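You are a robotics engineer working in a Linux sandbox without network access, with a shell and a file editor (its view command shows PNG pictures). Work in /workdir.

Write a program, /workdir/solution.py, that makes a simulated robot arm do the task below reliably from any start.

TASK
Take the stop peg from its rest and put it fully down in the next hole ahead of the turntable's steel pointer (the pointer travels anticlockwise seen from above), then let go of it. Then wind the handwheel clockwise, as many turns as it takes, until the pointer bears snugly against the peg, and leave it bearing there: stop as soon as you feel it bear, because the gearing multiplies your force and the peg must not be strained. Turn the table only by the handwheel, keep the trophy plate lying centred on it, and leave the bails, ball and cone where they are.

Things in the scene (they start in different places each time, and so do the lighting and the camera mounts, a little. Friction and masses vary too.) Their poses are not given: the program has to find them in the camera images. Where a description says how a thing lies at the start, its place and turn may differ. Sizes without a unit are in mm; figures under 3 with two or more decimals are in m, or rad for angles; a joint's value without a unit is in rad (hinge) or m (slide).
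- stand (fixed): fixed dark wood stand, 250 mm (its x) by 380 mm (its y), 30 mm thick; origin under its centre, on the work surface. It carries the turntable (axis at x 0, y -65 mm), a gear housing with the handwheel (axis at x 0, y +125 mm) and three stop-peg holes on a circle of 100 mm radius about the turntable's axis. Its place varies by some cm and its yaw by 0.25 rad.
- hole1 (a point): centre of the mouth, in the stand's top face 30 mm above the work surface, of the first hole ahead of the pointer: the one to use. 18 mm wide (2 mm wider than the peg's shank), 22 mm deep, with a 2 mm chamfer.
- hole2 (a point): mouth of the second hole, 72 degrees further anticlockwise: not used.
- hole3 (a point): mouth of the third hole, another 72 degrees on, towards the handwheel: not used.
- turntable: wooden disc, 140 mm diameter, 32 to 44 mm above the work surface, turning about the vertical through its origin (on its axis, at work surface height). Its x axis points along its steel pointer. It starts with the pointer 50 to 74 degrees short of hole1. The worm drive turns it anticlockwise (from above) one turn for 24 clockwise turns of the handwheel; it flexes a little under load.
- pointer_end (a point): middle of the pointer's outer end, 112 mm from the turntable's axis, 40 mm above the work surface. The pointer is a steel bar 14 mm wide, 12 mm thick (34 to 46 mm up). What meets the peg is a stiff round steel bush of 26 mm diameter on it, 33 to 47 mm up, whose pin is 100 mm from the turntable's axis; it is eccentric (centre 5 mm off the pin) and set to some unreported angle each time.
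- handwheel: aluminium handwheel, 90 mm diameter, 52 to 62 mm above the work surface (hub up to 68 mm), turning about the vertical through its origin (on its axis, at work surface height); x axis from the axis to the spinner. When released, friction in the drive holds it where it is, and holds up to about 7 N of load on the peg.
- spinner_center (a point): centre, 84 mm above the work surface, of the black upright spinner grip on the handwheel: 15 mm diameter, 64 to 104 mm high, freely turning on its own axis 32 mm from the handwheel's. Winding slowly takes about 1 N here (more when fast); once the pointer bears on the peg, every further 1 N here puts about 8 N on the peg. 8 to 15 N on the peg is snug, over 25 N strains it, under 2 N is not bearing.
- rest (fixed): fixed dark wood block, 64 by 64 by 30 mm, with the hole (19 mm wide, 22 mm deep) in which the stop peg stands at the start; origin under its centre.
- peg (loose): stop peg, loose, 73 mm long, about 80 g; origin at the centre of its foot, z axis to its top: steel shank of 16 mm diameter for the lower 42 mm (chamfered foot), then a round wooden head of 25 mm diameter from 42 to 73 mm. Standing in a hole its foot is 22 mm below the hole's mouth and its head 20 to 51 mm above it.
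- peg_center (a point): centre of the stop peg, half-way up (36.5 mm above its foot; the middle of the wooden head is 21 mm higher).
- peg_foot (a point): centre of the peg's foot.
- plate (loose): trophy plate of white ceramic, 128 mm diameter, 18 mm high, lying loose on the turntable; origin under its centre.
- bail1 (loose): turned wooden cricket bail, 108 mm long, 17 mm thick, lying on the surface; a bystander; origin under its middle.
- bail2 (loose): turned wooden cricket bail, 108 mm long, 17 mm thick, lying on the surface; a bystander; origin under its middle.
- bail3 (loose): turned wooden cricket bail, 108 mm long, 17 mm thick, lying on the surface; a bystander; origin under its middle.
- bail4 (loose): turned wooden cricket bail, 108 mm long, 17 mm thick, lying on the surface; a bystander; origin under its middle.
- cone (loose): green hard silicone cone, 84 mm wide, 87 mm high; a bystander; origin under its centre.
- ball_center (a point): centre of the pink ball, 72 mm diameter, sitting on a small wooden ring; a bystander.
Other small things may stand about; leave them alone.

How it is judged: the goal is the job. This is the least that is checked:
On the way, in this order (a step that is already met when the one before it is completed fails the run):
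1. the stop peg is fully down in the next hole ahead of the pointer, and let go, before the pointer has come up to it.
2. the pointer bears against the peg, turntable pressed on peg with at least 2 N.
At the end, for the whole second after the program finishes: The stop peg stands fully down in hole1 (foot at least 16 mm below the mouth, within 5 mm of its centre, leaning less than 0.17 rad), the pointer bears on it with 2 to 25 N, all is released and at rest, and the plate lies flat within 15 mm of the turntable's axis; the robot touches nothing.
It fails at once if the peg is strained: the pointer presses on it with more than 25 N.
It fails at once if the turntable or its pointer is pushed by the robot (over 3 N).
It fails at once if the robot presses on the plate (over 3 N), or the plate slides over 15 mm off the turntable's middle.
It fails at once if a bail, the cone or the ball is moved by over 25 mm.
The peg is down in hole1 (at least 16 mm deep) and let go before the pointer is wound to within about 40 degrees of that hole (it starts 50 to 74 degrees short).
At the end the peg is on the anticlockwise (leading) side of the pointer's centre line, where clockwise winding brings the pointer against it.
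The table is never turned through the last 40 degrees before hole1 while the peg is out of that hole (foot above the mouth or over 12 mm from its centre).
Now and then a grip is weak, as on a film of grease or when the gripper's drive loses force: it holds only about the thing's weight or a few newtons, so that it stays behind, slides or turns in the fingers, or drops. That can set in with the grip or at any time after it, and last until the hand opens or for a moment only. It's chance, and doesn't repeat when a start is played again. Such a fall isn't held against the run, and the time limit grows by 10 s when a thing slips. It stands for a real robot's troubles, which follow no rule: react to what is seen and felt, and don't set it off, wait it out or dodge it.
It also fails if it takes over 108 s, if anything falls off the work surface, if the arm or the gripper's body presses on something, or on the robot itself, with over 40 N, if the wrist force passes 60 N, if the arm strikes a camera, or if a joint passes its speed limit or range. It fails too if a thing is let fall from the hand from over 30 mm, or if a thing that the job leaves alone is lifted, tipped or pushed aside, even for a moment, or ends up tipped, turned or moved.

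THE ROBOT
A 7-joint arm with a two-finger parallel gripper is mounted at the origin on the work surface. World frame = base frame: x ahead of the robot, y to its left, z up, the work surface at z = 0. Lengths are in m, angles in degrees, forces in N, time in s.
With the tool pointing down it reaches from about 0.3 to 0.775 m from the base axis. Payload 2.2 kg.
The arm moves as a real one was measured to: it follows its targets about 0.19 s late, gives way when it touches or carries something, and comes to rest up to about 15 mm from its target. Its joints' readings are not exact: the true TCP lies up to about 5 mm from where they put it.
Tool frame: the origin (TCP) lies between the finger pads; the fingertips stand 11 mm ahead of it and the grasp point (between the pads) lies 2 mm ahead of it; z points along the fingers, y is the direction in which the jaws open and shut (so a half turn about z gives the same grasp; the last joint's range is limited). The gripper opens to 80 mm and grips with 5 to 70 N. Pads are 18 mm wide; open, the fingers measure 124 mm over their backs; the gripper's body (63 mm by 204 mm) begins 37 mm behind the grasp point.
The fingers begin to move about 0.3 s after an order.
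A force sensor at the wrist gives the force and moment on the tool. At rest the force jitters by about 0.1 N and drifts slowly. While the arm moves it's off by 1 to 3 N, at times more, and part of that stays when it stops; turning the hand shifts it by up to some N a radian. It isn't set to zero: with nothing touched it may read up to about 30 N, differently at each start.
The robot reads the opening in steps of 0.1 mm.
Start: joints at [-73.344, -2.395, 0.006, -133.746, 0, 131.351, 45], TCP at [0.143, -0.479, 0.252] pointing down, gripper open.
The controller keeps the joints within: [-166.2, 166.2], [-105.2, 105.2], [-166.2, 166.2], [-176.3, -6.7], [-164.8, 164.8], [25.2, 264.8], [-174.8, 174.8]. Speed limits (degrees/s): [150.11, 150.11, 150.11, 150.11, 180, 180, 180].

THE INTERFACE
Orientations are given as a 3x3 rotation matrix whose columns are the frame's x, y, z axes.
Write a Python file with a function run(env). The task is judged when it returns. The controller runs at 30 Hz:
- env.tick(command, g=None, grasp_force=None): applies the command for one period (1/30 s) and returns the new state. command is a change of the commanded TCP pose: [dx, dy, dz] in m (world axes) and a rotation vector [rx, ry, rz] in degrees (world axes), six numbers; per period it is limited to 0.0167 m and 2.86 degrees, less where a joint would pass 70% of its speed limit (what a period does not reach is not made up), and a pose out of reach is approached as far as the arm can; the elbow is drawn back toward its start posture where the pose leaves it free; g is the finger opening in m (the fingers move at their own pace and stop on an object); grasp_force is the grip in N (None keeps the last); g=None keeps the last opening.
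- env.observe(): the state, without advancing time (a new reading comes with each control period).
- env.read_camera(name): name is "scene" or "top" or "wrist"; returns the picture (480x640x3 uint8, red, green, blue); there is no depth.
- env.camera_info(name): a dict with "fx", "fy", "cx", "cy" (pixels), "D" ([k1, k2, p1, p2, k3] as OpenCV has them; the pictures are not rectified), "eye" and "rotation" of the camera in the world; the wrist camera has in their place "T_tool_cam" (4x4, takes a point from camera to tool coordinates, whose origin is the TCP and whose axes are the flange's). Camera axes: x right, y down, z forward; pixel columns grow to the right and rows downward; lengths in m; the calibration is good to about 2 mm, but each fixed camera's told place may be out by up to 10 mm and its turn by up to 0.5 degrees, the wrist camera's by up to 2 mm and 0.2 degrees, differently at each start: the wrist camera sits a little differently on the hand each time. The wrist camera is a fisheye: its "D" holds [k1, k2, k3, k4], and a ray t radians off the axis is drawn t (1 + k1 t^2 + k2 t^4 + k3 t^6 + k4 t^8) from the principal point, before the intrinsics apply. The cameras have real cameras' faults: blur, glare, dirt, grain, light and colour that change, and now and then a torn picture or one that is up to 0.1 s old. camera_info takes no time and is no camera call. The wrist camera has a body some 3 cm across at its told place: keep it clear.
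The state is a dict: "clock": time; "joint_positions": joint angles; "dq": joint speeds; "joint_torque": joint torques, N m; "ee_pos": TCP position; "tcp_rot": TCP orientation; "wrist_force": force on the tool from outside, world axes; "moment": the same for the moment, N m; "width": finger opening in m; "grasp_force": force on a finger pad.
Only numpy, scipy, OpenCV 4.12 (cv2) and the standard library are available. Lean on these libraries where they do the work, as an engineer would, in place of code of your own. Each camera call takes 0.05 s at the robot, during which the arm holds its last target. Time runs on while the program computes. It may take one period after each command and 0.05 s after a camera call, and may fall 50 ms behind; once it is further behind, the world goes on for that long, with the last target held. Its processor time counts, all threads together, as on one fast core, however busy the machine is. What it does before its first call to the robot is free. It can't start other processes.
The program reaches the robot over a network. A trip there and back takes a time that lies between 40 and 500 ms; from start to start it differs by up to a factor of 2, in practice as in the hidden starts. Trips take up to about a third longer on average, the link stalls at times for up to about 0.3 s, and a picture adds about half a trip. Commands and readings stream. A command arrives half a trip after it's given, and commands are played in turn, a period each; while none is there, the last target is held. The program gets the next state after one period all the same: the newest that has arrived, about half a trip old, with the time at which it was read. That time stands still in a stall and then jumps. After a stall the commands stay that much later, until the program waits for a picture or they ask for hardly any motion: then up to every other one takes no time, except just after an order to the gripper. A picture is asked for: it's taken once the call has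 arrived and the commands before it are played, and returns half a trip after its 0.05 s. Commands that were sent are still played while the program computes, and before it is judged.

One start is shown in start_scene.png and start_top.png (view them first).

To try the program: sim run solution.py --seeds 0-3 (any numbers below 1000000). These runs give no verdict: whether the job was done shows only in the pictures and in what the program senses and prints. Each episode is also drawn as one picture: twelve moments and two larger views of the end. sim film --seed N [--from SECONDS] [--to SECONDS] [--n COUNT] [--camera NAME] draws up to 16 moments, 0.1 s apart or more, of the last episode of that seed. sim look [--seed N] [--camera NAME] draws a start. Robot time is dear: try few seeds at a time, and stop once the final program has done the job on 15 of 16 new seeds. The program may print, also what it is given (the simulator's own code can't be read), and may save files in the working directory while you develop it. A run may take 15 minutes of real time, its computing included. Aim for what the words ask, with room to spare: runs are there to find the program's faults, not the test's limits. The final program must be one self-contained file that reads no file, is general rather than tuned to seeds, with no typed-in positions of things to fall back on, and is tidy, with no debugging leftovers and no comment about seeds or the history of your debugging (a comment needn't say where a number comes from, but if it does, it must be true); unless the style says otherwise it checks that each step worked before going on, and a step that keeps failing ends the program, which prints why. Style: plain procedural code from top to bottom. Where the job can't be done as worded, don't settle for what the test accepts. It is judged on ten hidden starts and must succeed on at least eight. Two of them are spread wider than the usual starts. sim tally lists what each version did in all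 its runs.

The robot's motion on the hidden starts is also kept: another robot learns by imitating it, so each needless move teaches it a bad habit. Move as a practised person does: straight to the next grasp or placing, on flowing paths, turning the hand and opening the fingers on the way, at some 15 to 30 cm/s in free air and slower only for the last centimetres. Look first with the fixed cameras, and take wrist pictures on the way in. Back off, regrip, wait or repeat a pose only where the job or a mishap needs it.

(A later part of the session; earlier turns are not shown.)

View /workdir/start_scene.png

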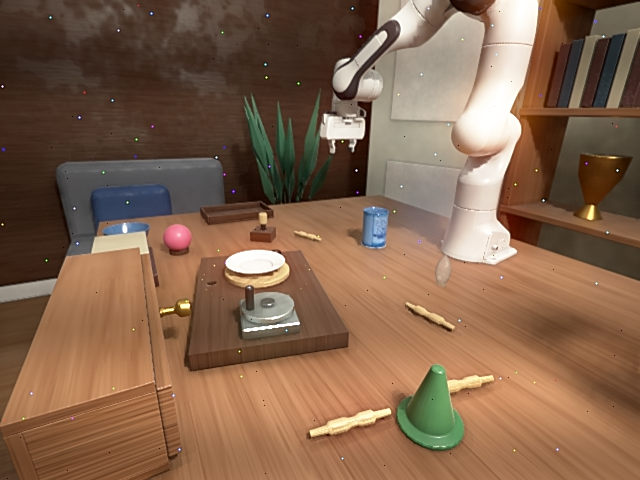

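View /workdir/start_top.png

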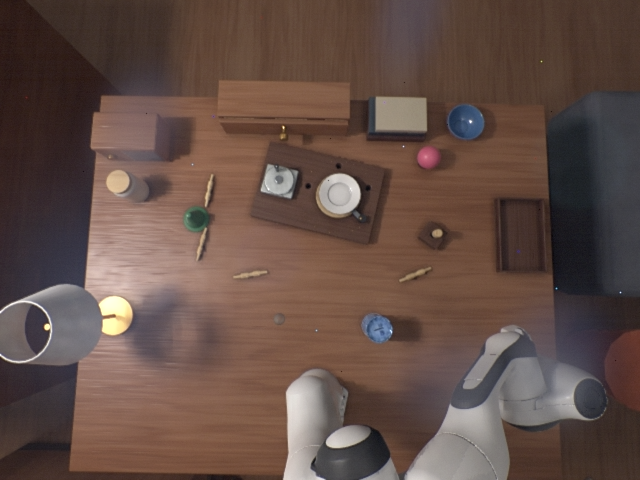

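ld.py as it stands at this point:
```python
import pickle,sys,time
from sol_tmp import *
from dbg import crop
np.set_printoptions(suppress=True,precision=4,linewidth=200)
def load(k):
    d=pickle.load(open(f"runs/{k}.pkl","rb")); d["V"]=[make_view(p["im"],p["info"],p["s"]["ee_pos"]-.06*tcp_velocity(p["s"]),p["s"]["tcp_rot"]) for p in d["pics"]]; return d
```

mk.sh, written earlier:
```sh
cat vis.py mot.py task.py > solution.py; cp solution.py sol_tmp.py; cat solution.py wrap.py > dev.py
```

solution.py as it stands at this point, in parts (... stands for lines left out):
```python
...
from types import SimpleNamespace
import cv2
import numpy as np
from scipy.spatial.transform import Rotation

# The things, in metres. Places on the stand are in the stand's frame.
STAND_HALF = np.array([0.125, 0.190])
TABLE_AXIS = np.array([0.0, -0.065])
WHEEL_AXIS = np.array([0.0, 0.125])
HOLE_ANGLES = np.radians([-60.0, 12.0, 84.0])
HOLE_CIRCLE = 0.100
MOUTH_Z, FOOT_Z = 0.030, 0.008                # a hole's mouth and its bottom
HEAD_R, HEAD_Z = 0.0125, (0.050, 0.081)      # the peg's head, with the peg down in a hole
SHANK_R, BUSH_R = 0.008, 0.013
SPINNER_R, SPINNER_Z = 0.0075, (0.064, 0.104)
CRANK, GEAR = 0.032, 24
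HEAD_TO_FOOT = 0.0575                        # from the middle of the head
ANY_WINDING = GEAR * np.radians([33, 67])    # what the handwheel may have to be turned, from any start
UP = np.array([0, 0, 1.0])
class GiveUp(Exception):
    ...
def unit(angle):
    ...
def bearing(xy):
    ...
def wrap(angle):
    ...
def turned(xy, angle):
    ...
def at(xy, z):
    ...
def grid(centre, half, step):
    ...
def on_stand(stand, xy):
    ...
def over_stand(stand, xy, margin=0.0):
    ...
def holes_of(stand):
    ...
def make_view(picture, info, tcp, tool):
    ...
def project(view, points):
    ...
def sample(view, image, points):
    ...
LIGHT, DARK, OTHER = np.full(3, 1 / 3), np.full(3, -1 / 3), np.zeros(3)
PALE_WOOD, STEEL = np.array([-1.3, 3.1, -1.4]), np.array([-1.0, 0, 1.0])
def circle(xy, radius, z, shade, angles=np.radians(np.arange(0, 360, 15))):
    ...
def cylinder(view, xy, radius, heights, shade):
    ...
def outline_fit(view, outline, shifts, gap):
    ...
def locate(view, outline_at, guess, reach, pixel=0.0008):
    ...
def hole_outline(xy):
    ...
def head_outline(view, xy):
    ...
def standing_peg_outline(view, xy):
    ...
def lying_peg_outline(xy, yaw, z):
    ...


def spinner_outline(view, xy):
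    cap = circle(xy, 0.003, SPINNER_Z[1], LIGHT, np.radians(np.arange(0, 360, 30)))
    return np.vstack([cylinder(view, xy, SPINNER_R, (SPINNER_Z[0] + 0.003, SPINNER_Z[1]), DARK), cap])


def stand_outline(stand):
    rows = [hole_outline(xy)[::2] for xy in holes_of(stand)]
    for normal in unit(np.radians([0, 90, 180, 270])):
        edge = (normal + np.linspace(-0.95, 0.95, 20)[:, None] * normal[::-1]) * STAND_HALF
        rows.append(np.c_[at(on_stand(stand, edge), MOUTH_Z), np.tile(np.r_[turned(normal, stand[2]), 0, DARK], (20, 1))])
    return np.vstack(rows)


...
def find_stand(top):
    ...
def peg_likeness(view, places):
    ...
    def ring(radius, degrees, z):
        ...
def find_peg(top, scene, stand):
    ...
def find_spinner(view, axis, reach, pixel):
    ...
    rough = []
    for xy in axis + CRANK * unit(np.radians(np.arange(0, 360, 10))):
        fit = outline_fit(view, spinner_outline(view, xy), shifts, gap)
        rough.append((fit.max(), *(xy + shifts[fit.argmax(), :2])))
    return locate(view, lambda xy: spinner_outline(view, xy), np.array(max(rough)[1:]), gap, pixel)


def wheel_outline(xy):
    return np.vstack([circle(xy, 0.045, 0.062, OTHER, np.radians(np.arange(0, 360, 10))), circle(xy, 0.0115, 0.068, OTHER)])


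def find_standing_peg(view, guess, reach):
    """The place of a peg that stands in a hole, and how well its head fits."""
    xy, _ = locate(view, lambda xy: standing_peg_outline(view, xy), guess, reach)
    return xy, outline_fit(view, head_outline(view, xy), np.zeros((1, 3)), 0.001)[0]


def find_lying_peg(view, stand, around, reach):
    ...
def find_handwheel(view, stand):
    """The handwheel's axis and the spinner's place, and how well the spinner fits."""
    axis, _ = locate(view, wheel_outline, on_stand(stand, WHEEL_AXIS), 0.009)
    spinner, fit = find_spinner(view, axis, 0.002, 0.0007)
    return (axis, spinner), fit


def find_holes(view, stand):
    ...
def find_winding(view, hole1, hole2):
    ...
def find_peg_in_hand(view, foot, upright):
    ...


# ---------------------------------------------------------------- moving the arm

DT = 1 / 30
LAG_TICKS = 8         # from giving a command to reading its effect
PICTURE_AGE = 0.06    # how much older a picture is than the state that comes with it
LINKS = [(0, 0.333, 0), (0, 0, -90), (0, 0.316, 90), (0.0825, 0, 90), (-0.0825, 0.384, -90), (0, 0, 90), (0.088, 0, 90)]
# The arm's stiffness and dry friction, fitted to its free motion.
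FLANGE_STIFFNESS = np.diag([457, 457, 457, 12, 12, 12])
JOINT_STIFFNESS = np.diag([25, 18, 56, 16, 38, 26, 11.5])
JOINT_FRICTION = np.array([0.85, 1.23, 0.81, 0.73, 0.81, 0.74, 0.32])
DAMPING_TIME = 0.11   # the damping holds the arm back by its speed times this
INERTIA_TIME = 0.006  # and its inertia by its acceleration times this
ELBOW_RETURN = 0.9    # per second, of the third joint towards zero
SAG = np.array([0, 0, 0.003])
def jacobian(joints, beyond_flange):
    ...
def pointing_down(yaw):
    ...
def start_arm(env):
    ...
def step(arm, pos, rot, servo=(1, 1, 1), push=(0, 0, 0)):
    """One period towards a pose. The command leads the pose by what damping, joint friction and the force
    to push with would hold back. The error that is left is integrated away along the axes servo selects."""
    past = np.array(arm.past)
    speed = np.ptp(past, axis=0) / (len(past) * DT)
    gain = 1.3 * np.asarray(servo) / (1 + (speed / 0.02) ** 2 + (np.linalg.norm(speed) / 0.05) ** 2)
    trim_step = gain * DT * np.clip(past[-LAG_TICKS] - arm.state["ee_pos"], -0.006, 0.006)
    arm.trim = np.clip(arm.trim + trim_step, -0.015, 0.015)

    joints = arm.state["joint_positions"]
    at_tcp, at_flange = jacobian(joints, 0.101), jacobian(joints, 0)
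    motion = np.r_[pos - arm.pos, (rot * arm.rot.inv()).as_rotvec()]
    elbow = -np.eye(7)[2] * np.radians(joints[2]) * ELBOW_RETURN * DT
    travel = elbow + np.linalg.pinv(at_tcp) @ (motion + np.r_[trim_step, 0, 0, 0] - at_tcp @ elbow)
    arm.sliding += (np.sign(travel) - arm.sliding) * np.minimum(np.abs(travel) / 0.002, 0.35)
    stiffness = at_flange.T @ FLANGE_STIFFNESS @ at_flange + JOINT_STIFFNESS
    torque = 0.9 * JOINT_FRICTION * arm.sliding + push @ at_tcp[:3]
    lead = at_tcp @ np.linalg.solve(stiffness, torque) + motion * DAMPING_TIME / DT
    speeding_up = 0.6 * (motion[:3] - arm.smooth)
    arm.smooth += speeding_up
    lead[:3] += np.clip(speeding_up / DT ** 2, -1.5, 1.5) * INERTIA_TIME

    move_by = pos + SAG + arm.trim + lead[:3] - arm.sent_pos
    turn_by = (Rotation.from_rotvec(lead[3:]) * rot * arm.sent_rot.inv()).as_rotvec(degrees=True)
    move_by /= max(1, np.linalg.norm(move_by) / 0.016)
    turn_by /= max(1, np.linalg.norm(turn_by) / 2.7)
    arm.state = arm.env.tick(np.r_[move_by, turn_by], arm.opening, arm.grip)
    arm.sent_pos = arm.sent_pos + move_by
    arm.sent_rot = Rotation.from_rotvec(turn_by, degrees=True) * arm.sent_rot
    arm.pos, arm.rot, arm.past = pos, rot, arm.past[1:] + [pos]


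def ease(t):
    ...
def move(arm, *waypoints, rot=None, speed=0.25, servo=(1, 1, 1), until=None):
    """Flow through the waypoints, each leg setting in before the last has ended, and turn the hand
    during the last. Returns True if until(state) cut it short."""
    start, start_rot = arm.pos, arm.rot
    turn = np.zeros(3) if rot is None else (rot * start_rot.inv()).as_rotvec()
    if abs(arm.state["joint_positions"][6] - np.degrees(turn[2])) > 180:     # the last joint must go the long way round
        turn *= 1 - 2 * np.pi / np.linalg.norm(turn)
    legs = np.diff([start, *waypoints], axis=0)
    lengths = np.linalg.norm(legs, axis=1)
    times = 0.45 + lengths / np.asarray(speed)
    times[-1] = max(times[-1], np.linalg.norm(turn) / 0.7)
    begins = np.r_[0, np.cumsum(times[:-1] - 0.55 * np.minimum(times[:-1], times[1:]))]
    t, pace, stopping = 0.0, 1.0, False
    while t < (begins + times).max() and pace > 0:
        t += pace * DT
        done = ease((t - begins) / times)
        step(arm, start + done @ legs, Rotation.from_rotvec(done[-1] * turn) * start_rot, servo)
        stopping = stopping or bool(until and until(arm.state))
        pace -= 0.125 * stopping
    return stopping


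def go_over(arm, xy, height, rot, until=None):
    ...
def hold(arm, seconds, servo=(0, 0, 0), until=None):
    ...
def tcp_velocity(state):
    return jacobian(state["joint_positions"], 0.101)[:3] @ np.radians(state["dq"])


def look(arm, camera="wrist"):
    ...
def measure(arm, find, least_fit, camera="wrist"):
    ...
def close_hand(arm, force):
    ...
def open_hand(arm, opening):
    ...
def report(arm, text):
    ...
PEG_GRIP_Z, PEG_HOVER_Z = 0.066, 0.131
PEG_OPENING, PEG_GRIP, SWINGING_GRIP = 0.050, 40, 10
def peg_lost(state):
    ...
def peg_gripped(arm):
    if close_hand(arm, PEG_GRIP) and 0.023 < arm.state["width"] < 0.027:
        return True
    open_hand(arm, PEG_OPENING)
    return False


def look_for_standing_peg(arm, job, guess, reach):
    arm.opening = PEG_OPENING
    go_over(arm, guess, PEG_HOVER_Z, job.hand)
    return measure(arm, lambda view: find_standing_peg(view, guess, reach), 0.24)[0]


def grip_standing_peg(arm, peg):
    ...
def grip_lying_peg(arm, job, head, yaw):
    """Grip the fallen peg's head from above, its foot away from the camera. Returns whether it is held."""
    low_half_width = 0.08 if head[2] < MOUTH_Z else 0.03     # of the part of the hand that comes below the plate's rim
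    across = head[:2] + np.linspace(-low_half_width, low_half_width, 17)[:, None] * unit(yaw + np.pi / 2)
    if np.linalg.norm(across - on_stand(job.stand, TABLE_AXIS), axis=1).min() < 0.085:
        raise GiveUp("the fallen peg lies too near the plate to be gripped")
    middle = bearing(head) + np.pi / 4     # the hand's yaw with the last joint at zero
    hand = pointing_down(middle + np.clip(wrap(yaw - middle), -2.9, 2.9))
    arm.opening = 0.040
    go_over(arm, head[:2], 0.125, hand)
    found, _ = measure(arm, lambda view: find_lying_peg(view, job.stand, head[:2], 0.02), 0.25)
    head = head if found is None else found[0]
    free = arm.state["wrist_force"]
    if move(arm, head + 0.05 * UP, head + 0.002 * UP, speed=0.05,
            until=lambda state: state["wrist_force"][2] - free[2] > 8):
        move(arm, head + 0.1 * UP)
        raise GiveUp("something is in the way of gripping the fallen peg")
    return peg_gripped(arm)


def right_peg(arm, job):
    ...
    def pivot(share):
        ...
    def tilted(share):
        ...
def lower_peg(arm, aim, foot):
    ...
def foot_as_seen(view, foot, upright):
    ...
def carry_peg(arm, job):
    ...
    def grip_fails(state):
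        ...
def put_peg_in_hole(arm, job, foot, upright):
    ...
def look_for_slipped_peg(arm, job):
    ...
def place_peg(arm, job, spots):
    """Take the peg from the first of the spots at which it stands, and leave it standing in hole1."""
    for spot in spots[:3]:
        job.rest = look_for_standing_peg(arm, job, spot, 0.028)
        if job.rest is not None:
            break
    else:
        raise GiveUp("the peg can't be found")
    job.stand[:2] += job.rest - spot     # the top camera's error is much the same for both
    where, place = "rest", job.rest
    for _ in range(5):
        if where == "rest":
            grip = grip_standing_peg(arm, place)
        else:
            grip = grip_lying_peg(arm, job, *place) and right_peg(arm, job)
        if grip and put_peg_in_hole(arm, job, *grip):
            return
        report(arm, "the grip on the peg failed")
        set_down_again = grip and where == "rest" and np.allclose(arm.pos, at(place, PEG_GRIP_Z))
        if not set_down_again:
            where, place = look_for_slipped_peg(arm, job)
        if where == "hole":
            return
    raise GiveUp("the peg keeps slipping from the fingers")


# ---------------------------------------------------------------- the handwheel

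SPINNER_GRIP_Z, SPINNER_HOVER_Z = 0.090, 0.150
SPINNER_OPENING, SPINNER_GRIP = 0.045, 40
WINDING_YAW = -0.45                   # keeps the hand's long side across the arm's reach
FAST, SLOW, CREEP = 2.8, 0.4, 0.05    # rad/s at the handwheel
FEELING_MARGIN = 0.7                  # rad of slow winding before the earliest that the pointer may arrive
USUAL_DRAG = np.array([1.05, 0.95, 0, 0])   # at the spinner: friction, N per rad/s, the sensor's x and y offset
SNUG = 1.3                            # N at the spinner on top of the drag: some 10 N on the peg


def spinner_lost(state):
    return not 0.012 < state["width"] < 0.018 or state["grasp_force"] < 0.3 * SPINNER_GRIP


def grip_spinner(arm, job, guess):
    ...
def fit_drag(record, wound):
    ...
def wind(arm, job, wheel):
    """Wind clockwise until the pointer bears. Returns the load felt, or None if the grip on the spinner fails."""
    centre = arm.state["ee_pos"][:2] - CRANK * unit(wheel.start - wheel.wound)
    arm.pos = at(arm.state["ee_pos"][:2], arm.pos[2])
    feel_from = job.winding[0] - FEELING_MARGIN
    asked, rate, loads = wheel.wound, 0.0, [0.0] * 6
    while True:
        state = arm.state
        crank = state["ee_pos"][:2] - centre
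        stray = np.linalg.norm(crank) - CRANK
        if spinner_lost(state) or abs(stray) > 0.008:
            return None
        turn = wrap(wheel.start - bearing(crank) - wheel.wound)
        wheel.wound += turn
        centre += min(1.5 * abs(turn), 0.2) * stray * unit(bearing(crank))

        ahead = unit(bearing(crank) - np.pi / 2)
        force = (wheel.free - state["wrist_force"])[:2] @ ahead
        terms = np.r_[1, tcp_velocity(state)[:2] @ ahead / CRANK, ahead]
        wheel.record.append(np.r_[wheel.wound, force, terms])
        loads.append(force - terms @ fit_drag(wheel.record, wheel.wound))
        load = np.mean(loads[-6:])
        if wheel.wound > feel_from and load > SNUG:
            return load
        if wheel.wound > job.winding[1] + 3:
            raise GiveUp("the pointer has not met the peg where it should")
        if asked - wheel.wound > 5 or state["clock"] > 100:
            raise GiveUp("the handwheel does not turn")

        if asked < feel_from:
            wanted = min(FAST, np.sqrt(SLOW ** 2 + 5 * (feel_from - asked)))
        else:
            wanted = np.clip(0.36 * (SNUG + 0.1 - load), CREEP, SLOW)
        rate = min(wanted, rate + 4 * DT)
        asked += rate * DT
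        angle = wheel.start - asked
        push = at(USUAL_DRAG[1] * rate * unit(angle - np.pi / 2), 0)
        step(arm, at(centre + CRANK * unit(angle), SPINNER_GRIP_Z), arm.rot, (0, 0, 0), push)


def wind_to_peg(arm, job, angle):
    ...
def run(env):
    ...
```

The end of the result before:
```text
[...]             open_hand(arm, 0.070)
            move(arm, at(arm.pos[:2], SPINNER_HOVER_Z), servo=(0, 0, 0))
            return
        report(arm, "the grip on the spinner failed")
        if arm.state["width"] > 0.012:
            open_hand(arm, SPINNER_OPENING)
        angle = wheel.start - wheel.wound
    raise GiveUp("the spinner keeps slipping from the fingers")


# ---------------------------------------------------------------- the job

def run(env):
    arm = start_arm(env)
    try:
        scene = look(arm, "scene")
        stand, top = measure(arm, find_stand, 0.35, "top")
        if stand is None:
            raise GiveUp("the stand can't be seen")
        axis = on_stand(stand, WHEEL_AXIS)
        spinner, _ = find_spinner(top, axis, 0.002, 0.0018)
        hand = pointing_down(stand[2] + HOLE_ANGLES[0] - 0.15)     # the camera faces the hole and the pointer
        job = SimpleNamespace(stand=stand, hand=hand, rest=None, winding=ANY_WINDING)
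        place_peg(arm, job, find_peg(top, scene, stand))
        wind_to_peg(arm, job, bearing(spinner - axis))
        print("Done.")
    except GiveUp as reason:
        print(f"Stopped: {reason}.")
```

```bash
cd /workdir; python3 - <<'E'
s=open("task.py").read()
s=s.replace("def look_for_standing_peg(arm, job, guess, reach):","def look_for_standing_peg(arm, job, guess, reach, least_fit=0.2):").replace("guess, reach), 0.24)[0]","guess, reach), least_fit)[0]").replace("spot, 0.028)","spot, 0.032, 0.14)")
s=s.replace('''    low_half_width = 0.08 if head[2] < MOUTH_Z else 0.03     # of the part of the hand that comes below the plate's rim
''','''    low_half_width = 0.08 if head[2] < MOUTH_Z else 0.03     # of the hand, below the plate's rim
''')
s=s.replace('''WINDING_YAW = -0.45                   # keeps the hand's long side across the arm's reach
FAST, SLOW, CREEP = 2.8, 0.4, 0.05    # rad/s at the handwheel
FEELING_MARGIN = 0.7                  # rad''','''WINDING_YAW = -0.45                         # keeps the hand's long side across the arm's reach
FAST, SLOW, CREEP = 2.8, 0.4, 0.05          # rad/s at the handwheel
FEELING_MARGIN = 0.7                        # rad''').replace("SNUG = 1.3                            #","SNUG = 1.3                                  #")
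s=s.replace('''    centre = arm.state["ee_pos"][:2] - CRANK * unit(wheel.start - wheel.wound)
''','''    centre = arm.state["ee_pos"][:2] - CRANK * unit(wheel.start - wheel.wound)     # refined as the crank leads the hand
''')
open("task.py","w").write(s)
s=open("vis.py").read()
s=s.replace("WHEEL_AXIS), 0.009)\n    spinner, fit = find_spinner(view, axis, 0.002,","WHEEL_AXIS), 0.013)\n    spinner, fit = find_spinner(view, axis, 0.003,")
s=s.replace("0.030, 0.008                #","0.030, 0.008               #")
s=s.replace('''        rows.append(np.c_[at(on_stand(stand, edge), MOUTH_Z), np.tile(np.r_[turned(normal, stand[2]), 0, DARK], (20, 1))])''','''        facing = np.tile(np.r_[turned(normal, stand[2]), 0, DARK], (len(edge), 1))
        rows.append(np.c_[at(on_stand(stand, edge), MOUTH_Z), facing])''')
w='''def wheel_outline(xy):
    return np.vstack([circle(xy, 0.045, 0.062, OTHER, np.radians(np.arange(0, 360, 10))), circle(xy, 0.0115, 0.068, OTHER)])


'''
s=s.replace(w,"").replace("def stand_outline",'''def wheel_outline(xy):
    rim = circle(xy, 0.045, 0.062, OTHER, np.radians(np.arange(0, 360, 10)))
    return np.vstack([rim, circle(xy, 0.0115, 0.068, OTHER)])


def stand_outline''')
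open("vis.py","w").write(s)
s=open("mot.py").read()
s=s.replace('''    if abs(arm.state["joint_positions"][6] - np.degrees(turn[2])) > 180:     # the last joint must go the long way round
        turn *= 1 - 2 * np.pi / np.linalg.norm(turn)
''','''    if abs(arm.state["joint_positions"][6] - np.degrees(turn[2])) > 180:
        turn *= 1 - 2 * np.pi / np.linalg.norm(turn)     # the last joint must go the long way round
''').replace("lengths / np.asarray(speed)","lengths / speed")
s=s.replace('''LINKS = [(0, 0.333, 0), (0, 0, -90), (0, 0.316, 90), (0.0825, 0, 90), (-0.0825, 0.384, -90), (0, 0, 90), (0.088, 0, 90)]''','''LINKS = [(0, 0.333, 0), (0, 0, -90), (0, 0.316, 90), (0.0825, 0, 90),     # modified Denavit-Hartenberg a, d, alpha
         (-0.0825, 0.384, -90), (0, 0, 90), (0.088, 0, 90)]
FLANGE_TO_TCP = 0.101''').replace("jacobian(joints, 0.101)","jacobian(joints, FLANGE_TO_TCP)").replace('"], 0.101)','"], FLANGE_TO_TCP)')
s=s.replace("what damping, joint friction and the force\n    to push with would hold back. The error that is left is integrated away along the axes servo selects.","what inertia, damping, joint friction and the\n    force to push with would hold back. The error that is left is integrated away along the axes servo selects.")
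open("mot.py","w").write(s)
E
sh mk.sh; awk 'length>120' solution.py; sed -n '/moving the arm/,/- the peg$/p' solution.py; sim run solution.py --seeds 100-107
```

```text
# ---------------------------------------------------------------- moving the arm

DT = 1 / 30
LAG_TICKS = 8         # from giving a command to reading its effect
PICTURE_AGE = 0.06    # how much older a picture is than the state that comes with it
LINKS = [(0, 0.333, 0), (0, 0, -90), (0, 0.316, 90), (0.0825, 0, 90),     # modified Denavit-Hartenberg a, d, alpha
         (-0.0825, 0.384, -90), (0, 0, 90), (0.088, 0, 90)]
FLANGE_TO_TCP = 0.101
# The arm's stiffness and dry friction, fitted to its free motion.
FLANGE_STIFFNESS = np.diag([457, 457, 457, 12, 12, 12])
JOINT_STIFFNESS = np.diag([25, 18, 56, 16, 38, 26, 11.5])
JOINT_FRICTION = np.array([0.85, 1.23, 0.81, 0.73, 0.81, 0.74, 0.32])
DAMPING_TIME = 0.11   # the damping holds the arm back by its speed times this
INERTIA_TIME = 0.006  # and its inertia by its acceleration times this
ELBOW_RETURN = 0.9    # per second, of the third joint towards zero
SAG = np.array([0, 0, 0.003])


def jacobian(joints, beyond_flange):
    rotation, origin, axes, origins = np.eye(3), np.zeros(3), [], []
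    twists = Rotation.from_euler("XZ", np.c_[np.array(LINKS)[:, 2], joints], degrees=True).as_matrix()
    for (a, d, _), twist in zip(LINKS, twists):
        origin = origin + a * rotation[:, 0]
        rotation = rotation @ twist
        origin = origin + d * rotation[:, 2]
        axes.append(rotation[:, 2])
        origins.append(origin)
    point = origin + (0.107 + beyond_flange) * rotation[:, 2]
    return np.vstack([np.cross(axes, point - np.array(origins)).T, np.transpose(axes)])


def pointing_down(yaw):
    return Rotation.from_euler("xz", [np.pi, yaw])


def start_arm(env):
    state = env.observe()
    pos, rot = state["ee_pos"].copy(), Rotation.from_matrix(state["tcp_rot"])
    return SimpleNamespace(env=env, state=state, pos=pos, rot=rot, sent_pos=pos, sent_rot=rot, past=[pos] * 20,
                           trim=np.zeros(3), smooth=np.zeros(3), sliding=np.zeros(7), opening=None, grip=None)


def step(arm, pos, rot, servo=(1, 1, 1), push=(0, 0, 0)):
    """One period towards a pose. The command leads the pose by what inertia, damping, joint friction and the
    force to push with would hold back. The error that is left is integrated away along the axes servo selects."""
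    past = np.array(arm.past)
    speed = np.ptp(past, axis=0) / (len(past) * DT)
    gain = 1.3 * np.asarray(servo) / (1 + (speed / 0.02) ** 2 + (np.linalg.norm(speed) / 0.05) ** 2)
    trim_step = gain * DT * np.clip(past[-LAG_TICKS] - arm.state["ee_pos"], -0.006, 0.006)
    arm.trim = np.clip(arm.trim + trim_step, -0.015, 0.015)

    joints = arm.state["joint_positions"]
    at_tcp, at_flange = jacobian(joints, FLANGE_TO_TCP), jacobian(joints, 0)
    motion = np.r_[pos - arm.pos, (rot * arm.rot.inv()).as_rotvec()]
    elbow = -np.eye(7)[2] * np.radians(joints[2]) * ELBOW_RETURN * DT
    travel = elbow + np.linalg.pinv(at_tcp) @ (motion + np.r_[trim_step, 0, 0, 0] - at_tcp @ elbow)
    arm.sliding += (np.sign(travel) - arm.sliding) * np.minimum(np.abs(travel) / 0.002, 0.35)
    stiffness = at_flange.T @ FLANGE_STIFFNESS @ at_flange + JOINT_STIFFNESS
    torque = 0.9 * JOINT_FRICTION * arm.sliding + push @ at_tcp[:3]
    lead = at_tcp @ np.linalg.solve(stiffness, torque) + motion * DAMPING_TIME / DT
    speeding_up = 0.6 * (motion[:3] - arm.smooth)
    arm.smooth += speeding_up
    lead[:3] += np.clip(speeding_up / DT ** 2, -1.5, 1.5) * INERTIA_TIME

    move_by = pos + SAG + arm.trim + lead[:3] - arm.sent_pos
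    turn_by = (Rotation.from_rotvec(lead[3:]) * rot * arm.sent_rot.inv()).as_rotvec(degrees=True)
    move_by /= max(1, np.linalg.norm(move_by) / 0.016)
    turn_by /= max(1, np.linalg.norm(turn_by) / 2.7)
    arm.state = arm.env.tick(np.r_[move_by, turn_by], arm.opening, arm.grip)
    arm.sent_pos = arm.sent_pos + move_by
    arm.sent_rot = Rotation.from_rotvec(turn_by, degrees=True) * arm.sent_rot
    arm.pos, arm.rot, arm.past = pos, rot, arm.past[1:] + [pos]


def ease(t):
    t = np.clip(t, 0, 1)
    return t ** 3 * (10 - 15 * t + 6 * t * t)


def move(arm, *waypoints, rot=None, speed=0.25, servo=(1, 1, 1), until=None):
    """Flow through the waypoints, each leg setting in before the last has ended, and turn the hand
    during the last. Returns True if until(state) cut it short."""
    start, start_rot = arm.pos, arm.rot
    turn = np.zeros(3) if rot is None else (rot * start_rot.inv()).as_rotvec()
    if abs(arm.state["joint_positions"][6] - np.degrees(turn[2])) > 180:
        turn *= 1 - 2 * np.pi / np.linalg.norm(turn)     # the last joint must go the long way round
    legs = np.diff([start, *waypoints], axis=0)
    lengths = np.linalg.norm(legs, axis=1)
    times = 0.45 + lengths / speed
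    times[-1] = max(times[-1], np.linalg.norm(turn) / 0.7)
    begins = np.r_[0, np.cumsum(times[:-1] - 0.55 * np.minimum(times[:-1], times[1:]))]
    t, pace, stopping = 0.0, 1.0, False
    while t < (begins + times).max() and pace > 0:
        t += pace * DT
        done = ease((t - begins) / times)
        step(arm, start + done @ legs, Rotation.from_rotvec(done[-1] * turn) * start_rot, servo)
        stopping = stopping or bool(until and until(arm.state))
        pace -= 0.125 * stopping
    return stopping


def go_over(arm, xy, height, rot, until=None):
    """Go to that height over xy, rising first if the hand is low."""
    rise = [at(arm.pos[:2], height)] if arm.pos[2] < height - 0.015 else []
    return move(arm, *rise, at(xy, height), rot=rot, until=until)


def hold(arm, seconds, servo=(0, 0, 0), until=None):
    """Stay, for that long or until(state). Returns the mean wrist force of the last few readings."""
    forces = [arm.state["wrist_force"]]
    for _ in range(round(seconds / DT)):
        if until and until(arm.state):
            break
        step(arm, arm.pos, arm.rot, servo)
        forces.append(arm.state["wrist_force"])
    return np.mean(forces[-6:], axis=0)


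def tcp_velocity(state):
    return jacobian(state["joint_positions"], FLANGE_TO_TCP)[:3] @ np.radians(state["dq"])


def look(arm, camera="wrist"):
    if camera == "wrist":
        hold(arm, 0.6, until=lambda state: np.linalg.norm(tcp_velocity(state)) < 0.035)
    picture = arm.env.read_camera(camera)
    arm.state, arm.past = arm.env.observe(), arm.past[LAG_TICKS:] + [arm.pos] * LAG_TICKS
    tcp = arm.state["ee_pos"] - PICTURE_AGE * tcp_velocity(arm.state)
    return make_view(picture, arm.env.camera_info(camera), tcp, arm.state["tcp_rot"])


def measure(arm, find, least_fit, camera="wrist"):
    """What find(view) reports, from a further picture if it fits badly. Returns (None, view) if it never fits."""
    for _ in range(3):
        view = look(arm, camera)
        found, fit = find(view)
        if fit > least_fit:
            return found, view
    return None, view


def close_hand(arm, force):
    """Close the fingers. Returns whether they grip firmly."""
    arm.opening, arm.grip = 0.0, force
    hold(arm, 0.5, (1, 1, 1))
    hold(arm, 1.2, until=lambda state: state["grasp_force"] > 0.7 * force or state["width"] < 0.004)
    return arm.state["grasp_force"] > 0.7 * force


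def open_hand(arm, opening):
    clear = min(arm.state["width"] + 0.008, opening - 0.002)
    arm.opening = opening
    hold(arm, 3.0, until=lambda state: state["width"] > clear)
    if arm.state["width"] <= clear:
        raise GiveUp("the fingers do not open")


def report(arm, text):
    print(f"{arm.state['clock']:.1f} s: {text}")


# ---------------------------------------------------------------- the peg
seed 100: ran (30.72 s, 0.32 s of it while the program computed)
  peaks (forces smoothed over 0.04 s; joint_speed as a share of its limit): {'wrist_N': 7.96, 'joint_speed': 0.28}
  printed:
    10.9 s: the peg is 22 mm down in the hole
    27.8 s: the pointer bears with about 11 N after 20.76 rad of winding (contact expected at 20.14 to 20.50)
    Done.
seed 101: ran (30.15 s, 0.38 s of it while the program computed)
  peaks (forces smoothed over 0.04 s; joint_speed as a share of its limit): {'wrist_N': 8.68, 'joint_speed': 0.26}
  printed:
    10.4 s: the peg is 22 mm down in the hole
    27.4 s: the pointer bears with about 11 N after 20.40 rad of winding (contact expected at 19.64 to 20.09)
    Done.
seed 102: ran (18.83 s, 0.67 s of it while the program computed)
  peaks (forces smoothed over 0.04 s; joint_speed as a share of its limit): {'wrist_N': 6.65, 'joint_speed': 0.49}
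  printed:
    14.3 s: the grip on the peg failed
    Stopped: the fallen peg can't be found.
seed 103: ran (31.88 s, 0.32 s of it while the program computed)
  peaks (forces smoothed over 0.04 s; joint_speed as a share of its limit): {'wrist_N': 8.8, 'joint_speed': 0.21}
  printed:
    11.3 s: the peg is 22 mm down in the hole
    28.6 s: the pointer bears with about 11 N after 20.23 rad of winding (contact expected at 19.49 to 20.07)
    Done.
seed 104: ran (29.37 s, 0.23 s of it while the program computed)
  peaks (forces smoothed over 0.04 s; joint_speed as a share of its limit): {'wrist_N': 8.68, 'joint_speed': 0.25}
  printed:
    10.8 s: the peg is 22 mm down in the hole
    26.6 s: the pointer bears with about 11 N after 19.02 rad of winding (contact expected at 18.61 to 18.85)
    Done.
seed 105: ran (32.52 s, 0.37 s of it while the program computed)
  peaks (forces smoothed over 0.04 s; joint_speed as a share of its limit): {'wrist_N': 7.85, 'joint_speed': 0.23}
  printed:
    11.9 s: the peg is 22 mm down in the hole
    29.5 s: the pointer bears with about 11 N after 21.66 rad of winding (contact expected at 21.02 to 21.48)
    Done.
seed 106: ran (33.36 s, 0.13 s of it while the program computed)
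  peaks (forces smoothed over 0.04 s; joint_speed as a share of its limit): {'wrist_N': 8.12, 'joint_speed': 0.25}
  printed:
    10.9 s: the peg is 22 mm down in the hole
    30.6 s: the pointer bears with about 11 N after 23.87 rad of winding (contact expected at 22.60 to 23.51)
    Done.
seed 107: ran (32.97 s, 0.32 s of it while the program computed)
  peaks (forces smoothed over 0.04 s; joint_speed as a share of its limit): {'wrist_N': 9.09, 'joint_speed': 0.23}
  printed:
    11.5 s: the peg is 22 mm down in the hole
    29.7 s: the pointer bears with about 11 N after 23.76 rad of winding (contact expected at 23.28 to 23.53)
    Done.
seed 100 drawn, picture: /workdir/pics/film_67_100.png
seed 101 drawn, picture: /workdir/pics/film_67_101.png
seed 102 drawn, picture: /workdir/pics/film_67_102.png
seed 103 drawn, picture: /workdir/pics/film_67_103.png
seed 104 drawn, picture: /workdir/pics/film_67_104.png
seed 105 drawn, picture: /workdir/pics/film_67_105.png
seed 106 drawn, picture: /workdir/pics/film_67_106.png
seed 107 drawn, picture: /workdir/pics/film_67_107.png
8 run
```

View /workdir/pics/film_67_102.png

```bash
cd /workdir; cat solution.py wrap.py > dev.py; sim run dev.py --seeds 102; python3 - <<'E'
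from ld import *
d=load(44); P=d["pics"]; print([(p["name"],p["who"],p["s"]["clock"],p["s"]["ee_pos"]) for p in P]); st,m=find_stand(d["V"][1]); print(st,m,find_peg(d["V"][1],d["V"][0],st)[:4])
P=(P+P[-1:]*6)[:6]
cv2.imwrite("pics/z.png",np.vstack([np.hstack([p["im"][:,:,::-1] for p in P[i:i+3]]) for i in (0,3)]))
E
```

View /workdir/pics/z.png

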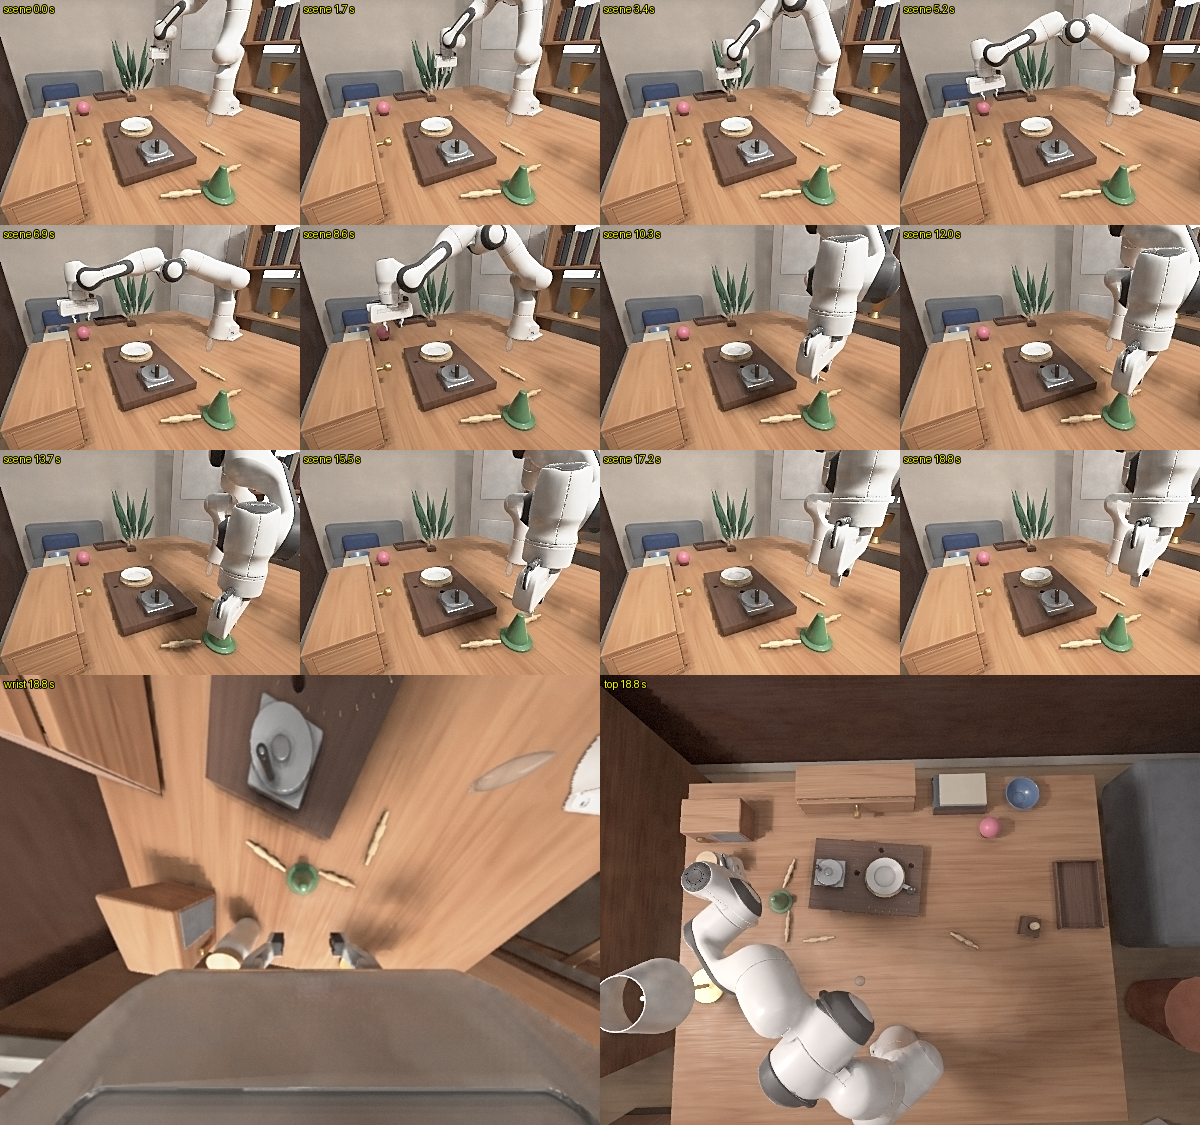

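```text
seed 102: ran (15.0 s, 0.38 s of it while the program computed)
  peaks (forces smoothed over 0.04 s; joint_speed as a share of its limit): {'wrist_N': 9.08, 'joint_speed': 0.49}
  printed:
    9.9 s: the grip on the peg failed
    Stopped: the fallen peg can't be found.
    saved 44
seed 102 drawn, picture: /workdir/pics/film_68_102.png
1 run
[('scene', 'run', 0.1833, array([ 0.1432, -0.4786,  0.2515])), ('top', 'measure', 0.45, array([ 0.1432, -0.4785,  0.2515])), ('wrist', 'measure', 2.6583, array([ 0.4017, -0.4553,  0.1293])), ('wrist', 'measure', 2.975, array([ 0.4017, -0.4553,  0.1293])), ('wrist', 'measure', 3.2833, array([ 0.4017, -0.4553,  0.1293])), ('wrist', 'measure', 6.0833, array([ 0.7374, -0.3159,  0.1269])), ('wrist', 'measure', 6.3667, array([ 0.7371, -0.3162,  0.1281])), ('wrist', 'measure', 11.5167, array([ 0.7483, -0.3137,  0.1292])), ('wrist', 'measure', 11.7333, array([ 0.7482, -0.3136,  0.1289])), ('wrist', 'measure', 12.125, array([ 0.7482, -0.3136,  0.1289])), ('wrist', 'look_for_slipped_peg', 13.4, array([ 0.748 , -0.314 ,  0.1981]))]
[ 0.5875  0.1056 -0.1   ] 0.8456313610076904 [[ 0.4   -0.456]
 [ 0.74  -0.316]
 [ 0.508  0.428]
 [ 0.68   0.564]]
```

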